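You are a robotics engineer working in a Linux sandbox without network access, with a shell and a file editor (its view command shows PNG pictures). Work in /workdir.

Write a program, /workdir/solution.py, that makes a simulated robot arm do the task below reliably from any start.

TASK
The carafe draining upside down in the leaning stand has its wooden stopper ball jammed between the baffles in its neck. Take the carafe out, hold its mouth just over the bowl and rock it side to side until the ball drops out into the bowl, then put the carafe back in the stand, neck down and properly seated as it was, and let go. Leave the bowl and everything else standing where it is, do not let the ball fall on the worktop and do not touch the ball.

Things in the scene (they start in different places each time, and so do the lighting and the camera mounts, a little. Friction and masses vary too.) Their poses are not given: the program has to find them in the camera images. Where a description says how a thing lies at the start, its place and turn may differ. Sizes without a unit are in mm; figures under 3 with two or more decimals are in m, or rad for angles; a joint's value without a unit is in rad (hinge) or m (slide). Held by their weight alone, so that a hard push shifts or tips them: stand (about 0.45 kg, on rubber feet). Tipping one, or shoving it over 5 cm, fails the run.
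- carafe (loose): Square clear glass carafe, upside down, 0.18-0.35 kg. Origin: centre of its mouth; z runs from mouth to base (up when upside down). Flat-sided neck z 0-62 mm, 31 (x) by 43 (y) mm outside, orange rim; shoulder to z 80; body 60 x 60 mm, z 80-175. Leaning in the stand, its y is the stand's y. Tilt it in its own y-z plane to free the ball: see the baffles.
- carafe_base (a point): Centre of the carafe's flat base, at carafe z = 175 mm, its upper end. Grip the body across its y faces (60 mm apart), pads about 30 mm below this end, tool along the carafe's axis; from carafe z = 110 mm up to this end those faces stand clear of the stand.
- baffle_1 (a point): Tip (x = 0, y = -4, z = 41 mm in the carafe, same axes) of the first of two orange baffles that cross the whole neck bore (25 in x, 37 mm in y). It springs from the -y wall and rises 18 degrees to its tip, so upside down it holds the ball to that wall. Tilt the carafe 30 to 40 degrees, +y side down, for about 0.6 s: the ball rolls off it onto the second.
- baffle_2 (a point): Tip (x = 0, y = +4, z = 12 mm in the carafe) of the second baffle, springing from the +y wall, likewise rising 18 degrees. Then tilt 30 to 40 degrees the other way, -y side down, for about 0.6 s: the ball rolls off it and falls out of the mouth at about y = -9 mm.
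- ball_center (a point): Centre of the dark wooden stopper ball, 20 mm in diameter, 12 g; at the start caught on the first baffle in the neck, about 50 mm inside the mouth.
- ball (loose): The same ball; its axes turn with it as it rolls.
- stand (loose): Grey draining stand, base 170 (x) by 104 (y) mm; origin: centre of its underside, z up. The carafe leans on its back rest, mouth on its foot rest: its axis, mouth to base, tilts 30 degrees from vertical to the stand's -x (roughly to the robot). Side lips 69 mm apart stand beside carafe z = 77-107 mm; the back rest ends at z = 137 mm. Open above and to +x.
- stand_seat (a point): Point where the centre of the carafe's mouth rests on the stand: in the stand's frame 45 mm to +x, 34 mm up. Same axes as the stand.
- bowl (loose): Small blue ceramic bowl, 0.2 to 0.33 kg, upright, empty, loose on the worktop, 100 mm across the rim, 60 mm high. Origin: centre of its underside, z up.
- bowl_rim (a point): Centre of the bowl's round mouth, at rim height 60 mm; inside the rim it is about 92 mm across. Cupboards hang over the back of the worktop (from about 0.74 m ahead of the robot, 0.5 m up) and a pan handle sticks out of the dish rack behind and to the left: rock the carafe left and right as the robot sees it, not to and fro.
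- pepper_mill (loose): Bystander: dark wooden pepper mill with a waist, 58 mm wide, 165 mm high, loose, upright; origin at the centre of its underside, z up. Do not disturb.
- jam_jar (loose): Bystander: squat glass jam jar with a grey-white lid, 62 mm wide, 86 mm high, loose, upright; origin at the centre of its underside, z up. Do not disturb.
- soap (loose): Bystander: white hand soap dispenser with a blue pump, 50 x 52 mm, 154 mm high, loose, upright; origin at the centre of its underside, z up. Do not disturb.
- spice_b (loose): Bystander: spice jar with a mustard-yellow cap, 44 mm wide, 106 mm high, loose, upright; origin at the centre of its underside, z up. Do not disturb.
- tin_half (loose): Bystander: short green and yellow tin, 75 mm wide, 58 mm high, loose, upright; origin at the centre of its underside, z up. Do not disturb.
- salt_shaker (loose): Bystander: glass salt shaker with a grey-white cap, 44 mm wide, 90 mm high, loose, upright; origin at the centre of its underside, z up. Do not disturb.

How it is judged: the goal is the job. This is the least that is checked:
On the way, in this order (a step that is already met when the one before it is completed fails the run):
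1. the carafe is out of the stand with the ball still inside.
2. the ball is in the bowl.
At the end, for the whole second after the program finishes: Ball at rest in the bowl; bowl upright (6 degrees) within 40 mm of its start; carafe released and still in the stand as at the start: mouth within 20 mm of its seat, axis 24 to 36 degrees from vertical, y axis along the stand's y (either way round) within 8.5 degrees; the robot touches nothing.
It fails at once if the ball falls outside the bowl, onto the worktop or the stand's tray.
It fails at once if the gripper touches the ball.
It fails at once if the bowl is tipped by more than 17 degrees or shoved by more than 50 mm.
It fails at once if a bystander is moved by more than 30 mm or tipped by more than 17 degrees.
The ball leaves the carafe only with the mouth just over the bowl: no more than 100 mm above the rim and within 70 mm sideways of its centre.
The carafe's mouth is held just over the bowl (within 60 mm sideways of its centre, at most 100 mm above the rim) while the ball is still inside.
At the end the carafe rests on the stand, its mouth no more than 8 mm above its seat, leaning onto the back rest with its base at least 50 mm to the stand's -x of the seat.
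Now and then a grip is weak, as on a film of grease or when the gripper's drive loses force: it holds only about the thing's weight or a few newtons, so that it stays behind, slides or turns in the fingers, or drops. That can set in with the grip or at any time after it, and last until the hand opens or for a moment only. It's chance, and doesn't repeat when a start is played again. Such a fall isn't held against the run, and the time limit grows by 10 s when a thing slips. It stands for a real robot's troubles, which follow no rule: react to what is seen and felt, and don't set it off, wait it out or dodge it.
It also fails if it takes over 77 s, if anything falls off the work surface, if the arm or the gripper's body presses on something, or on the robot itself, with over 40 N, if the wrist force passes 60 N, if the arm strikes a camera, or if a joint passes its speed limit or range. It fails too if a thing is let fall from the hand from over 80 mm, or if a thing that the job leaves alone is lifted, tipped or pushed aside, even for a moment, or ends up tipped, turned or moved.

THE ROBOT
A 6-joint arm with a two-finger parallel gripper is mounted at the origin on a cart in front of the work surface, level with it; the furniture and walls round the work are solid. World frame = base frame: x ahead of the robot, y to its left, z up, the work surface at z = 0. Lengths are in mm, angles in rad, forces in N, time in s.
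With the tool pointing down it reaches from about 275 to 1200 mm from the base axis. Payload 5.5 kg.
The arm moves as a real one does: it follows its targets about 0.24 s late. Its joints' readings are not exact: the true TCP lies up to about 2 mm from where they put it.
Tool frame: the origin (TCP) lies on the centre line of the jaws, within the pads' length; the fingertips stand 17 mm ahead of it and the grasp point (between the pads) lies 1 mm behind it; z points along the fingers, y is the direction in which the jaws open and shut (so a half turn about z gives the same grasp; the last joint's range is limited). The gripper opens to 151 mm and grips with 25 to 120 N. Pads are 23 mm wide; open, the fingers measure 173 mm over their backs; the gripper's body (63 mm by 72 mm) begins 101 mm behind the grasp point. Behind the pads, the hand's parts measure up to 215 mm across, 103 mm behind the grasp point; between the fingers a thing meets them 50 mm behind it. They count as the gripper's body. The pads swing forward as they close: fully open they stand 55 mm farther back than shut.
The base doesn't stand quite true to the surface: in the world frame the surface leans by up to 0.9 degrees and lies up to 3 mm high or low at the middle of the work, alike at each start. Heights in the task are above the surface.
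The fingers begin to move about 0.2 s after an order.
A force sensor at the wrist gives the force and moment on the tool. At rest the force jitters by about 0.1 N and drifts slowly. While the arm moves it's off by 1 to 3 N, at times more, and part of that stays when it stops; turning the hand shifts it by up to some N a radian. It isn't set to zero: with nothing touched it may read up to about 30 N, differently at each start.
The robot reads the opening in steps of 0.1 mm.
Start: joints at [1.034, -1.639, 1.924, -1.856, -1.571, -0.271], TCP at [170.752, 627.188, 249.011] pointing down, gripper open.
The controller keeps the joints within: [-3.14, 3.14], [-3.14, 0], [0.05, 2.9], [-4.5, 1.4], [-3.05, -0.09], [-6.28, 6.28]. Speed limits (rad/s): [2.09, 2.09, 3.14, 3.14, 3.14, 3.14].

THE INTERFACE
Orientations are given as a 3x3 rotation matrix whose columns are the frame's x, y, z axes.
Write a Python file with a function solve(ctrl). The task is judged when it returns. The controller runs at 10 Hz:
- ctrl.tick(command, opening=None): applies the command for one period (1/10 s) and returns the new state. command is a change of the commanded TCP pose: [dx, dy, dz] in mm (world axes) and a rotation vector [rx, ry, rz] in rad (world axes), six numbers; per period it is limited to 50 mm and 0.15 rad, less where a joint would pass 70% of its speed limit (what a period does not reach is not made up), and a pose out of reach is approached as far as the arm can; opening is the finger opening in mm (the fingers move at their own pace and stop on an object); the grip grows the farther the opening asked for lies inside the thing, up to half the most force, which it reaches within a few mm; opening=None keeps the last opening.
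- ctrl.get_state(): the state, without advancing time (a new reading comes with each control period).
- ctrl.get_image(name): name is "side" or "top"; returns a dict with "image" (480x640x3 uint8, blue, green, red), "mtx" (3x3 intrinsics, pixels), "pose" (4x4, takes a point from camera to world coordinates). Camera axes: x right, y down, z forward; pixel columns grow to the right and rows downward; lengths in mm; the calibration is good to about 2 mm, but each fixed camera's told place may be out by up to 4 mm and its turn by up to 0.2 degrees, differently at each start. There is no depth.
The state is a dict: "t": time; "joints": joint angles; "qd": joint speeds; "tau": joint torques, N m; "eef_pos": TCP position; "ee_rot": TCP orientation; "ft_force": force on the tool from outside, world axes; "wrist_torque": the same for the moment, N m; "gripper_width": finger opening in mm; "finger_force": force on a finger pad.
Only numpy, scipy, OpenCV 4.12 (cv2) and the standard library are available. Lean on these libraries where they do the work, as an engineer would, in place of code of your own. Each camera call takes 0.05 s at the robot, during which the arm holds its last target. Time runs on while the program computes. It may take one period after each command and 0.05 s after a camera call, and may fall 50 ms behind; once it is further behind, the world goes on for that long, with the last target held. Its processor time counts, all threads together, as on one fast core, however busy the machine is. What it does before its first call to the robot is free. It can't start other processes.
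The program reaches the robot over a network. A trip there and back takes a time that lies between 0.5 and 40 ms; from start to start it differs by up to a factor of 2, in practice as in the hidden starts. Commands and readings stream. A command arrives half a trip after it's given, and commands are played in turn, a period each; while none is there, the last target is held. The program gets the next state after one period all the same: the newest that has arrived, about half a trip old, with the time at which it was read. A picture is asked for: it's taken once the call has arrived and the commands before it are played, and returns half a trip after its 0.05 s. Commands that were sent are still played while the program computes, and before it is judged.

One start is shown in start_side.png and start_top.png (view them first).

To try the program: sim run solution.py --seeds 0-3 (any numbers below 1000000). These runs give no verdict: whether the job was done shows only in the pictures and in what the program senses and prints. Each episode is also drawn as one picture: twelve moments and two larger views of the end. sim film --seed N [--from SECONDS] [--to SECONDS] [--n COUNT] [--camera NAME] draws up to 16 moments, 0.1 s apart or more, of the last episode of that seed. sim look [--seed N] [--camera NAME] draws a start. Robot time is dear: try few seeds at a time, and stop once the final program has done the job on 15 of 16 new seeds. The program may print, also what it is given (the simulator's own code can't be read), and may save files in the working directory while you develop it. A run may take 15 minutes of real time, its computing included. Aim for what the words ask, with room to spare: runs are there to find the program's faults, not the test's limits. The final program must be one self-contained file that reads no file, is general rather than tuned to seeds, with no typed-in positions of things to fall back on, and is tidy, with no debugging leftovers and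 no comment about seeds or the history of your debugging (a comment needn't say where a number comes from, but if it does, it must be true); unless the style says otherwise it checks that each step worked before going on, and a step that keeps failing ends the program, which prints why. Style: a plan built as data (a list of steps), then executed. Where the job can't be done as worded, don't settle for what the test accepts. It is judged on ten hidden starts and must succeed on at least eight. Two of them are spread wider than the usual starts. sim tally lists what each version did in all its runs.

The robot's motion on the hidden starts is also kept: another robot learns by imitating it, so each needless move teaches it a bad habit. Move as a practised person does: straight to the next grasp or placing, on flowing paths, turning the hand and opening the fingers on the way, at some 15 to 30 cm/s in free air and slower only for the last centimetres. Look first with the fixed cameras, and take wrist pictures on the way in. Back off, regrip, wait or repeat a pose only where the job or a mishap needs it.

View /workdir/start_side.png

View /workdir/start_top.png

```bash
cd /workdir; ls -la; sim --help; sim run --help; sim look --help; sim film --help; nproc; python3 -V
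```

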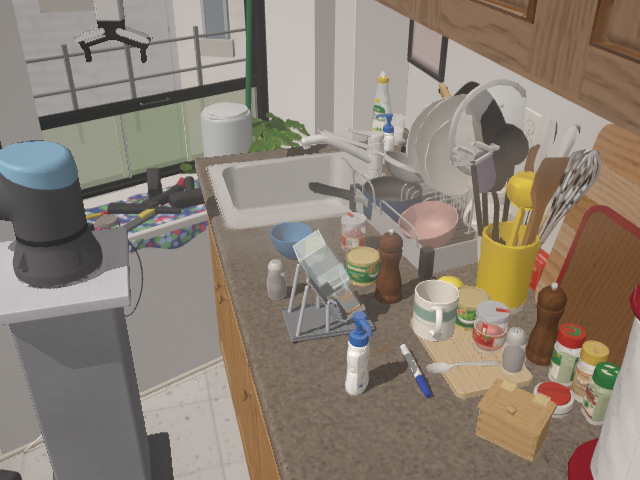

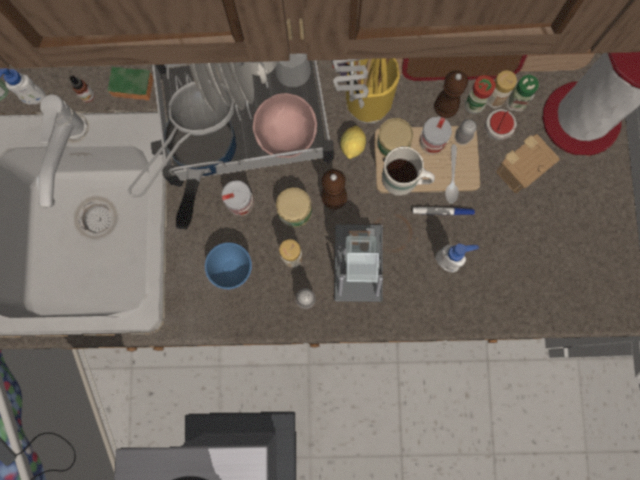

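```text
total 828
drwxr-xr-x  3 agent agent   4096 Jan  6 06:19 .
drwxr-xr-x 23 root  root    4096 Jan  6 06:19 ..
drwxr-xr-x  2 agent agent   4096 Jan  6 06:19 pics
-rw-r--r--  1 agent agent 391071 Jan  1  1970 start_side.png
-rw-r--r--  1 agent agent 438705 Jan  1  1970 start_top.png
usage: sim [-h] {run,look,film,tally} ...

positional arguments:
  {run,look,film,tally}

options:
  -h, --help            show this help message and exit
usage: sim run [-h] [--seeds SEEDS] [--film] program

positional arguments:
  program

options:
  -h, --help     show this help message and exit
  --seeds SEEDS
  --film
usage: sim look [-h] [--seed SEED] [--camera CAMERA]

options:
  -h, --help       show this help message and exit
  --seed SEED
  --camera CAMERA
usage: sim film [-h] [--seed SEED] [--from START] [--to STOP] [--n N]
                [--camera CAMERA]

options:
  -h, --help       show this help message and exit
  --seed SEED
  --from START
  --to STOP
  --n N
  --camera CAMERA
4
Python 3.13.15
```

```bash
cd /workdir; mkdir -p data; cat > grab.py <<'E'
import pickle,time,numpy as np,os
def solve(ctrl):
    s=ctrl.get_state()
    d={n:ctrl.get_image(n) for n in("side","top")}
    d['s']=s
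    k=len(os.listdir('/workdir/data'))
    pickle.dump(d,open(f'/workdir/data/g{time.time():.3f}.pkl','wb'))
    np.set_printoptions(precision=4,suppress=True)
    print(s)
    for n in("side","top"): print(d[n]['mtx'],d[n]['pose'])
E
time sim run grab.py --seeds 0-1; ls data pics; sim tally
```

```text
seed 0: ran (1.46 s, 0.05 s of it while the program computed)
  peaks (forces smoothed over 0.04 s; joint_speed as a share of its limit): {'wrist_N': 0.03, 'joint_speed': 0.0}
  printed:
    {'t': 0.0, 'joints': array([ 1.034 , -1.6387,  1.9242, -1.8563, -1.5708, -0.271 ]), 'qd': array([ 0.0006, -0.0006, -0.0007, -0.0014, -0.0005, -0.    ]), 'tau': array([  0.3839, -40.9448, -47.0382,  -4.5192,   0.0089,   0.0051]), 'eef_pos': array([170.7521, 627.1755, 249.0009]), 'ee_rot': array([[ 0.2627,  0.9649, -0.    ],
           [ 0.9649, -0.2627, -0.    ],
           [-0.    , -0.    , -1.    ]]), 'ft_force': array([ 2.5822,  4.6047, -7.69  ]), 'wrist_torque': array([ 0.1175, -0.1523, -0.0507]), 'finger_force': 0.0, 'gripper_width': 150.801}
    [[645.8879   0.     323.4489]
     [  0.     645.8879 240.6729]
     [  0.       0.       1.    ]] [[    0.9469    -0.1728     0.2711   198.48  ]
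     [   -0.3211    -0.4682     0.8232 -1364.0533]
     [   -0.0153    -0.8666    -0.4988   784.7935]
     [    0.         0.         0.         1.    ]]
    [[657.1336   0.     318.0588]
     [  0.     657.1336 247.8095]
     [  0.       0.       1.    ]] [[  -0.0031   -0.9778    0.2097  294.3839]
     [  -1.        0.0041    0.0044 -266.0563]
     [  -0.0051   -0.2097   -0.9778 1415.0037]
     [   0.        0.        0.        1.    ]]
seed 1: ran (1.42 s)
  peaks (forces smoothed over 0.04 s; joint_speed as a share of its limit): {'wrist_N': 0.03, 'joint_speed': 0.0}
  printed:
    {'t': 0.0, 'joints': array([ 1.034 , -1.6387,  1.9242, -1.8563, -1.5708, -0.271 ]), 'qd': array([-0.0005,  0.0002, -0.0005, -0.0009,  0.0025,  0.0013]), 'tau': array([  0.3867, -40.9616, -47.0318,  -4.5173,   0.023 ,   0.0118]), 'eef_pos': array([170.7508, 627.1911, 249.0068]), 'ee_rot': array([[ 0.2627,  0.9649,  0.    ],
           [ 0.9649, -0.2627,  0.    ],
           [ 0.    ,  0.    , -1.    ]]), 'ft_force': array([ 0.5867, -4.6453, -1.9899]), 'wrist_torque': array([-0.0413,  0.0216, -0.0457]), 'finger_force': 0.0, 'gripper_width': 150.801}
    [[645.8879   0.     323.4489]
     [  0.     645.8879 240.6729]
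     [  0.       0.       1.    ]] [[    0.9523    -0.1648     0.257    215.8659]
     [   -0.3052    -0.5007     0.8101 -1358.9985]
     [   -0.0048    -0.8498    -0.5271   807.8945]
     [    0.         0.         0.         1.    ]]
    [[657.1336   0.     318.0588]
     [  0.     657.1336 247.8095]
     [  0.       0.       1.    ]] [[  -0.0191   -0.9825    0.1855  296.6515]
     [  -0.9998    0.0191   -0.0018 -277.4835]
     [  -0.0018   -0.1855   -0.9826 1412.0498]
     [   0.        0.        0.        1.    ]]
2 run
data:
g1799216388.401.pkl
g1799216388.484.pkl

pics:
version 1, grab.py: 2 runs, on seeds 0-1; peak wrist force 0 N, highest fall 0 mm, largest shift of a thing to be left alone 0 mm
The program as it stands hasn't run.

real	0m23.435s
user	0m0.050s
sys	0m0.000s
```

```bash
cd /workdir; time sim run grab.py --seeds 2-23 | grep -c ran; python3 - <<'E'
import glob,pickle,cv2,numpy as np,os
fs=sorted(glob.glob('data/g*.pkl'))
print(len(fs))
E
ls -la --time-style=full-iso data pics
```

```text
22
24
data:
total 43304
drwxr-xr-x 2 agent agent    4096 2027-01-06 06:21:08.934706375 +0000 .
drwxr-xr-x 4 agent agent    4096 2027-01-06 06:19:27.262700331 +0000 ..
-rw-r--r-- 1 agent agent 1844665 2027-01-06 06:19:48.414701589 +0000 g1799216388.401.pkl
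-rw-r--r-- 1 agent agent 1844665 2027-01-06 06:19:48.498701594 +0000 g1799216388.484.pkl
-rw-r--r-- 1 agent agent 1844665 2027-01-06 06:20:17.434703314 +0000 g1799216417.373.pkl
-rw-r--r-- 1 agent agent 1844665 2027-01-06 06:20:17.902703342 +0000 g1799216417.832.pkl
-rw-r--r-- 1 agent agent 1844665 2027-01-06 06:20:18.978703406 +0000 g1799216418.932.pkl
-rw-r--r-- 1 agent agent 1844665 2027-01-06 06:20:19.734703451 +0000 g1799216419.734.pkl
-rw-r--r-- 1 agent agent 1844665 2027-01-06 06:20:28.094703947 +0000 g1799216428.068.pkl
-rw-r--r-- 1 agent agent 1844665 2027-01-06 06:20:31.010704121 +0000 g1799216431.013.pkl
-rw-r--r-- 1 agent agent 1844665 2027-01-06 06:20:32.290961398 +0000 g1799216432.290.pkl
-rw-r--r-- 1 agent agent 1844665 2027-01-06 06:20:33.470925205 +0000 g1799216433.470.pkl
-rw-r--r-- 1 agent agent 1844665 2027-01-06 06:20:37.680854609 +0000 g1799216437.680.pkl
-rw-r--r-- 1 agent agent 1844665 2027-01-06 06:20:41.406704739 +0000 g1799216441.398.pkl
-rw-r--r-- 1 agent agent 1844665 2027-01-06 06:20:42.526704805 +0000 g1799216442.517.pkl
-rw-r--r-- 1 agent agent 1844665 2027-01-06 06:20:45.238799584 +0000 g1799216445.238.pkl
-rw-r--r-- 1 agent agent 1844665 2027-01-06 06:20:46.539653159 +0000 g1799216446.539.pkl
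-rw-r--r-- 1 agent agent 1844665 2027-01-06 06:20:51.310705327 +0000 g1799216451.295.pkl
-rw-r--r-- 1 agent agent 1844665 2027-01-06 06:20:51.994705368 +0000 g1799216451.981.pkl
-rw-r--r-- 1 agent agent 1844665 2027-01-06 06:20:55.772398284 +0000 g1799216455.772.pkl
-rw-r--r-- 1 agent agent 1844665 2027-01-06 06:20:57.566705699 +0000 g1799216457.563.pkl
-rw-r--r-- 1 agent agent 1844665 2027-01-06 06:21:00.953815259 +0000 g1799216460.953.pkl
-rw-r--r-- 1 agent agent 1844665 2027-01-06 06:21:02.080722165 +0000 g1799216462.080.pkl
-rw-r--r-- 1 agent agent 1844665 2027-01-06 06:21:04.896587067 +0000 g1799216464.896.pkl
-rw-r--r-- 1 agent agent 1844665 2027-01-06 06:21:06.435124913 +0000 g1799216466.435.pkl
-rw-r--r-- 1 agent agent 1844665 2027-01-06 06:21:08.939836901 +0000 g1799216468.939.pkl

pics:
total 8
drwxr-xr-x 2 agent agent 4096 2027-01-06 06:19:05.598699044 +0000 .
drwxr-xr-x 4 agent agent 4096 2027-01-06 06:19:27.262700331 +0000 ..

real	1m16.605s
user	0m0.064s
sys	0m0.009s
```

```bash
cd /workdir; cat > mont.py <<'E'
import glob,pickle,cv2,numpy as np,os
fs=sorted(glob.glob('data/g*.pkl'))
D=[pickle.load(open(f,'rb')) for f in fs]
for n,(x0,x1,y0,y1) in (('top',(150,500,130,350)),('side',(180,480,170,420))):
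  for k in range(2):
    ims=[]
    for i in range(12*k,12*k+12):
        im=cv2.resize(D[i][n]['image'][y0:y1,x0:x1],None,fx=1.6,fy=1.6,interpolation=cv2.INTER_CUBIC)
        cv2.putText(im,str(i),(5,20),0,.7,(0,255,255),2); ims.append(im)
    cv2.imwrite(f'pics/m_{n}{k}.png',np.vstack([np.hstack(ims[j:j+3]) for j in range(0,12,3)]))
E
python3 mont.py
```

View /workdir/pics/m_top0.png

View /workdir/pics/m_side0.png

View /workdir/pics/m_top1.png

View /workdir/pics/m_side1.png

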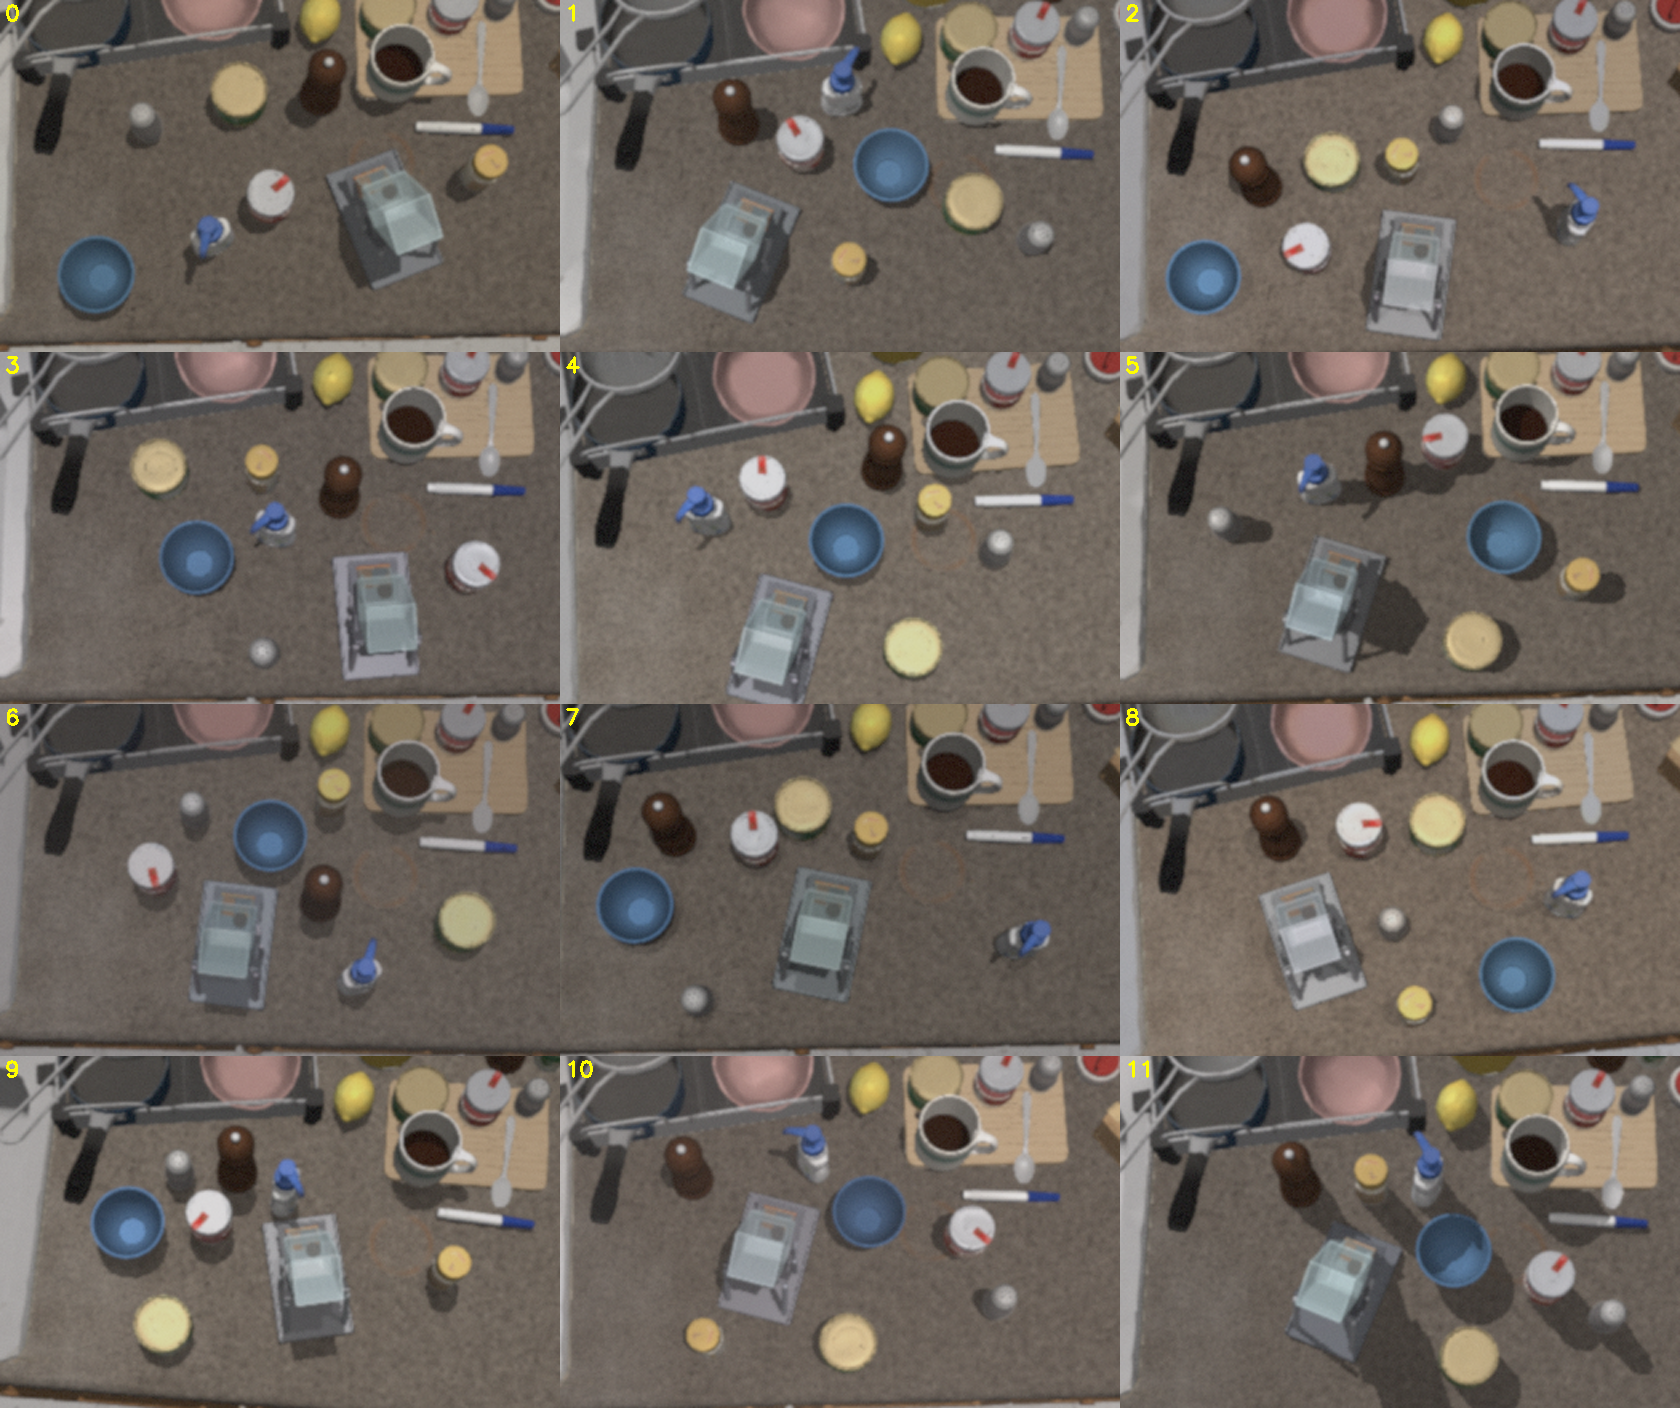

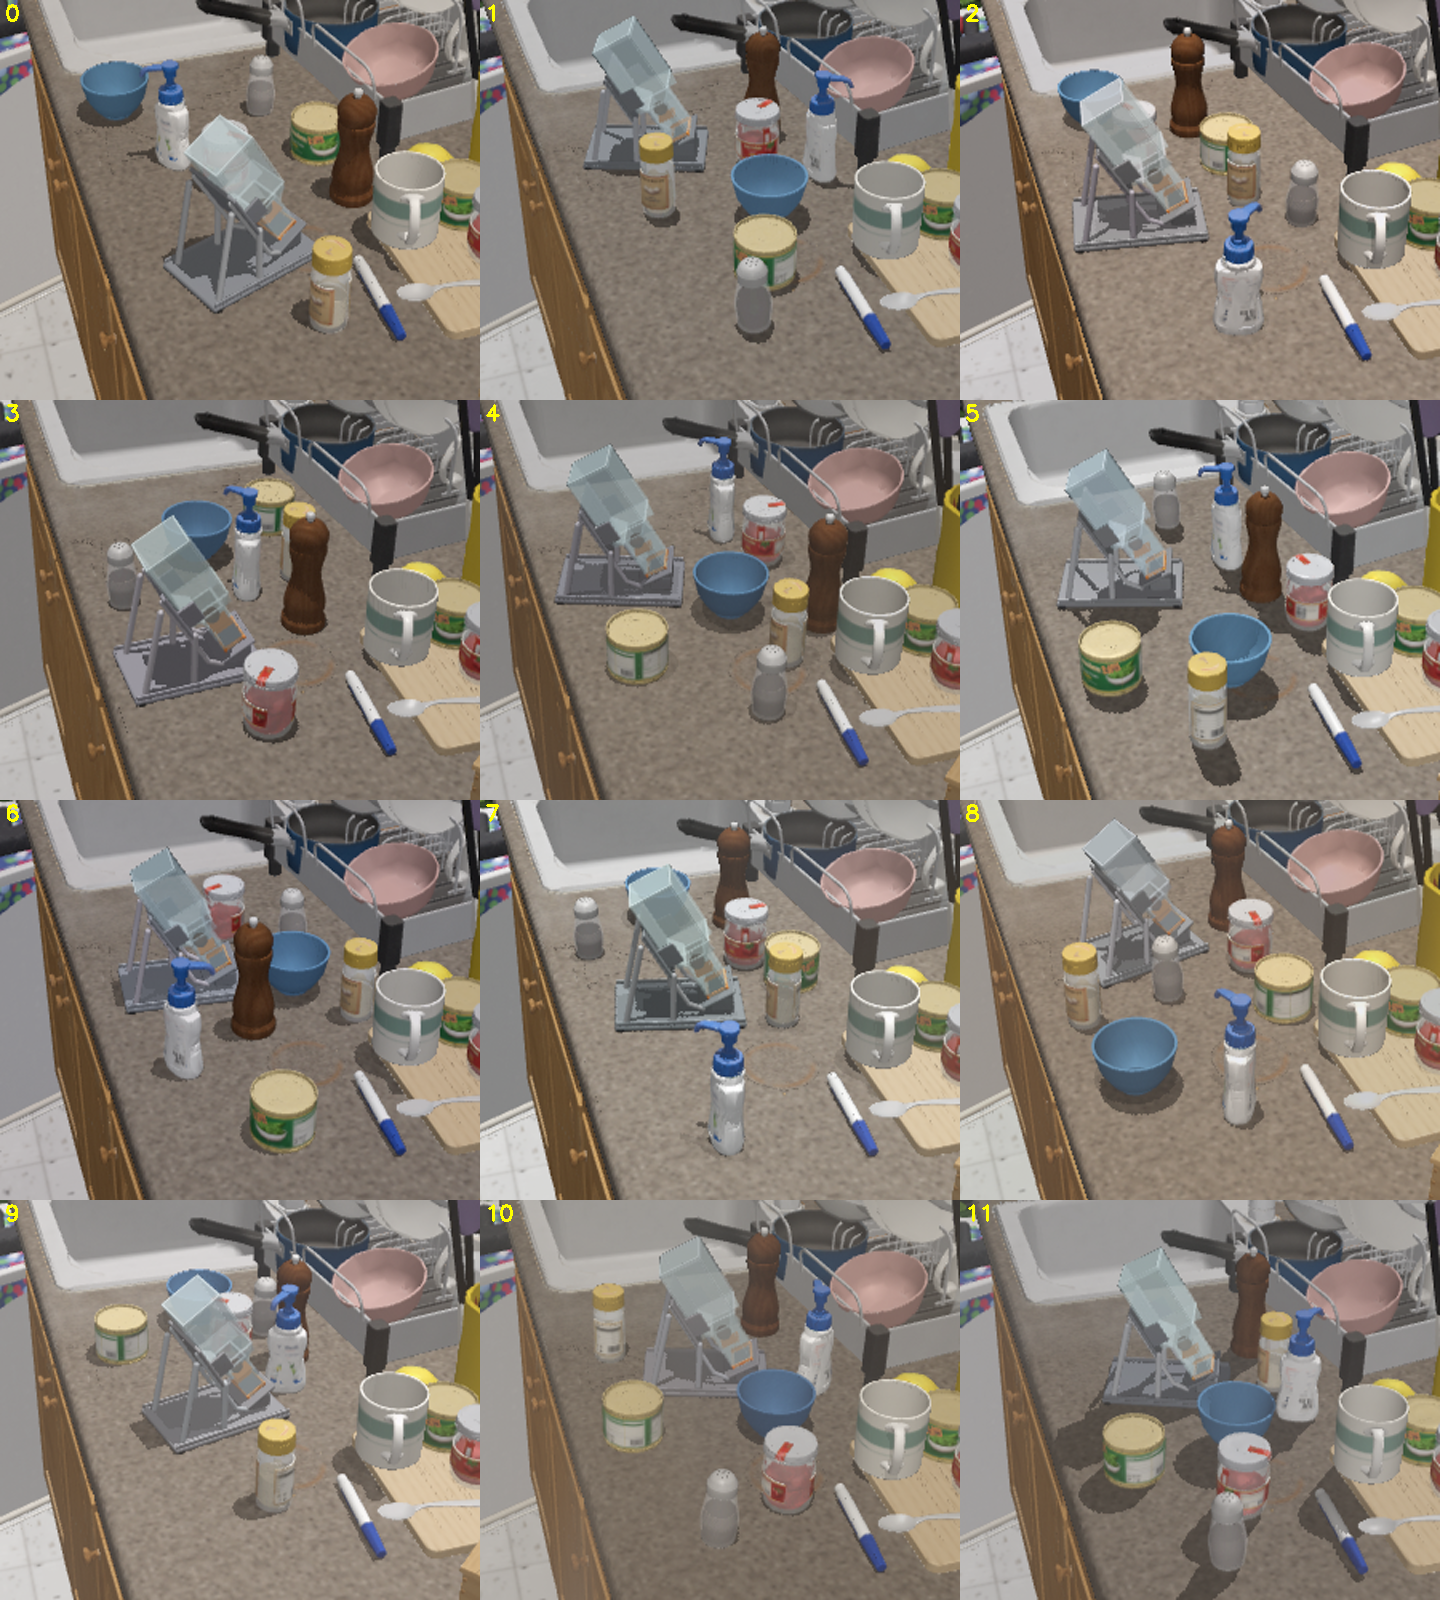

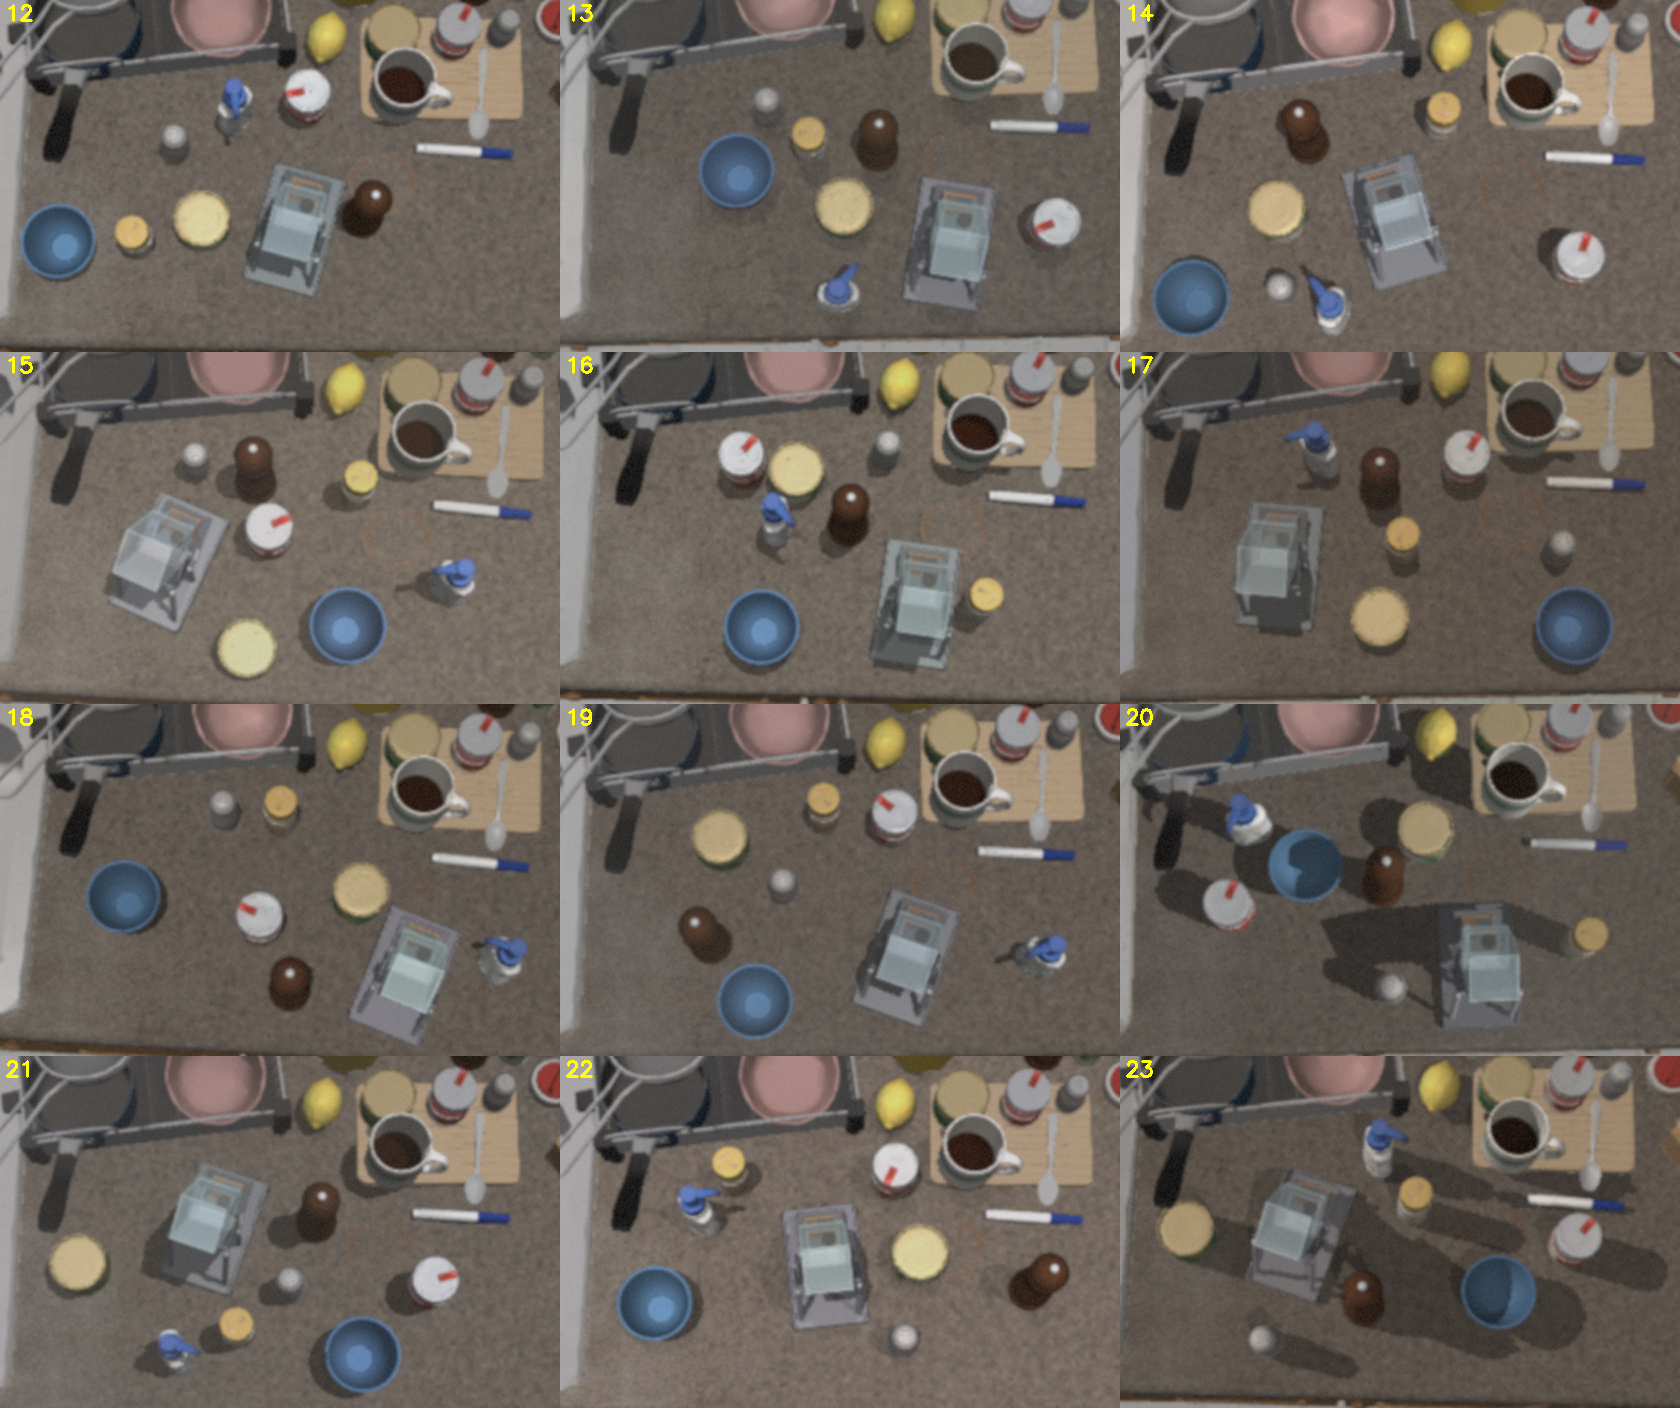

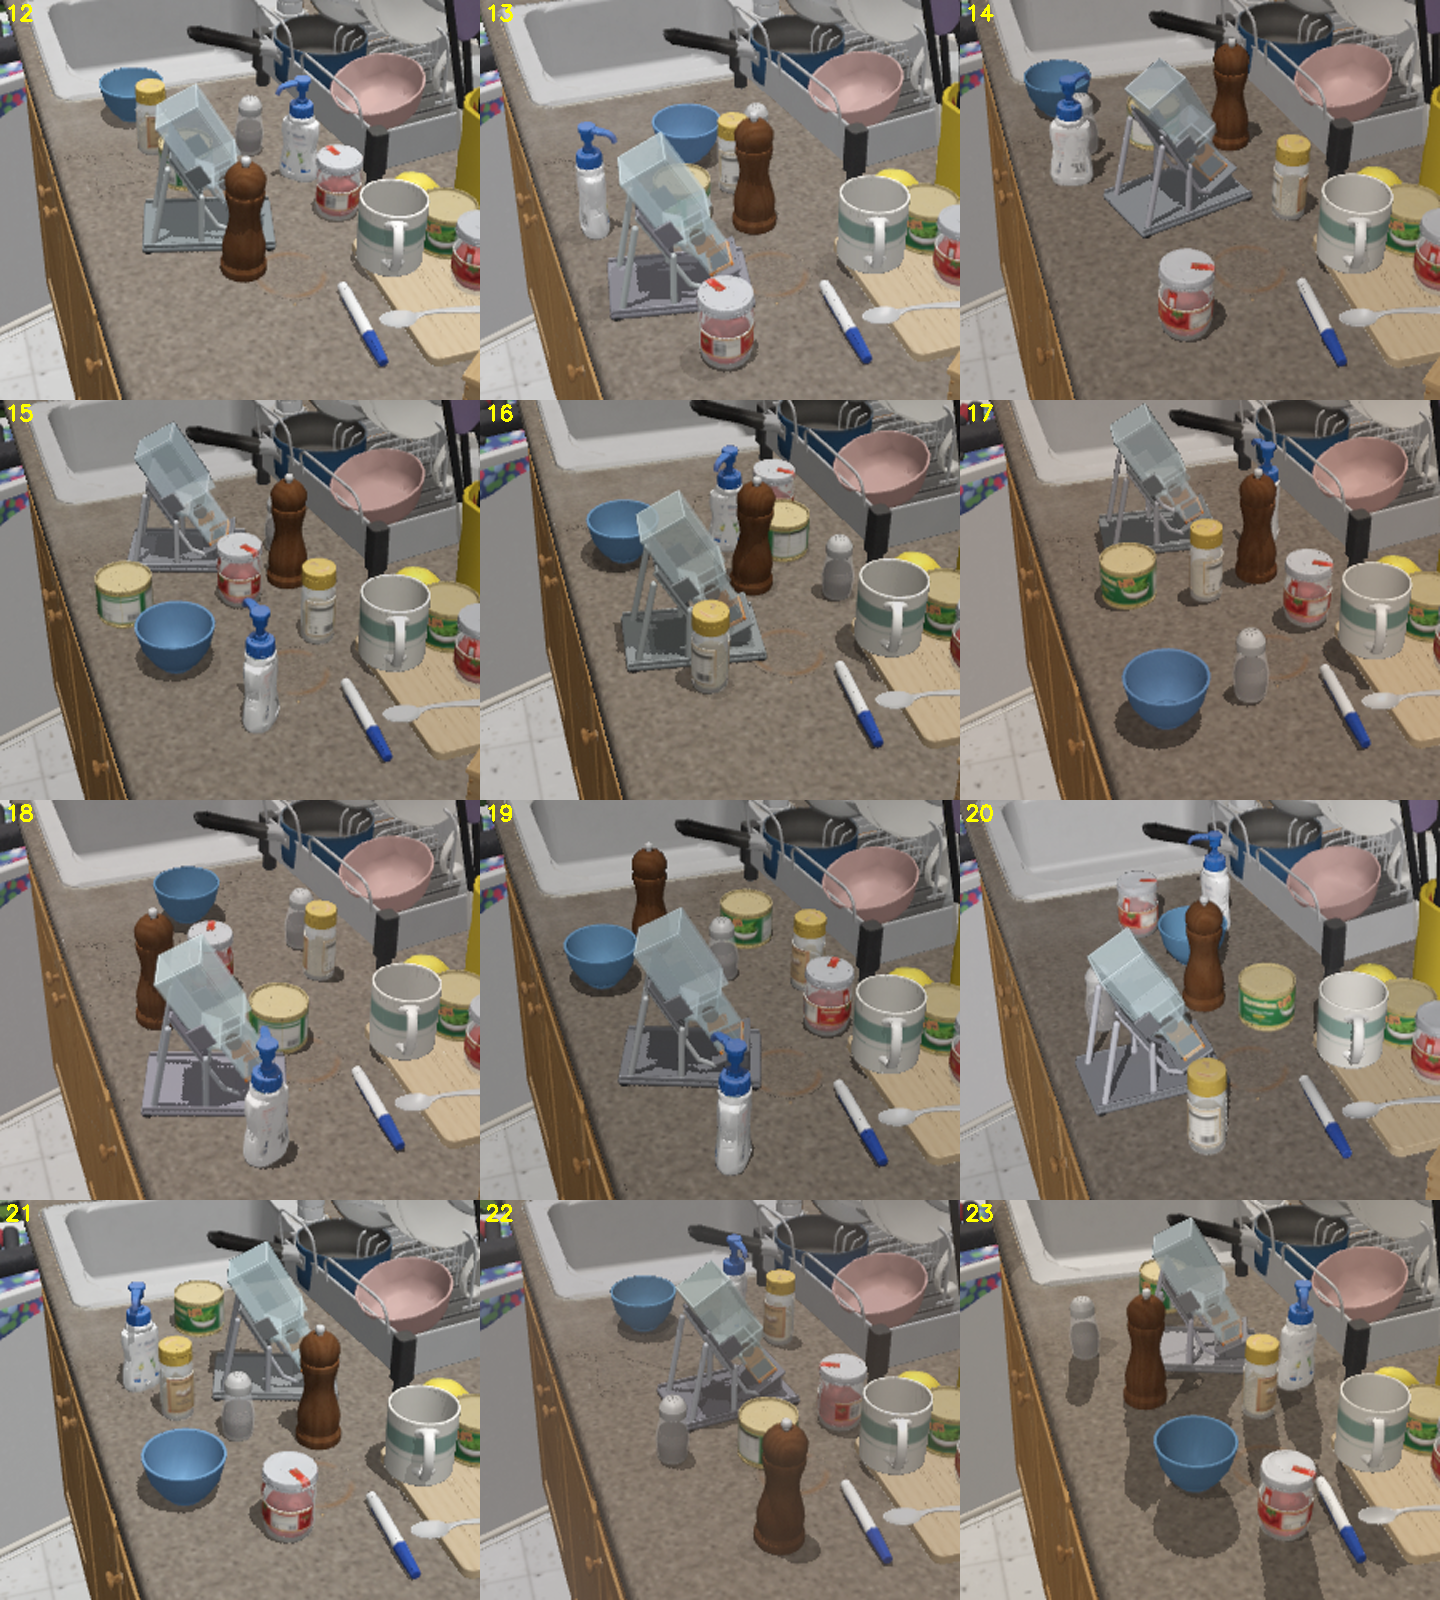

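```bash
cd /workdir; cat > z.py <<'E'
import glob,pickle,cv2,numpy as np,os
fs=sorted(glob.glob('data/g*.pkl'))
D=[pickle.load(open(f,'rb')) for f in fs]
def crop(i,n,cx,cy,r=64,s=6):
    return cv2.resize(D[i][n]['image'][cy-r:cy+r,cx-r:cx+r],None,fx=s,fy=s,interpolation=cv2.INTER_CUBIC)
cv2.imwrite('pics/z.png',np.vstack([np.hstack([crop(0,'top',392,266),crop(0,'side',328,302)]),np.hstack([crop(4,'top',286,315),crop(4,'side',268,250)])]))
E
python3 z.py
```

View /workdir/pics/z.png

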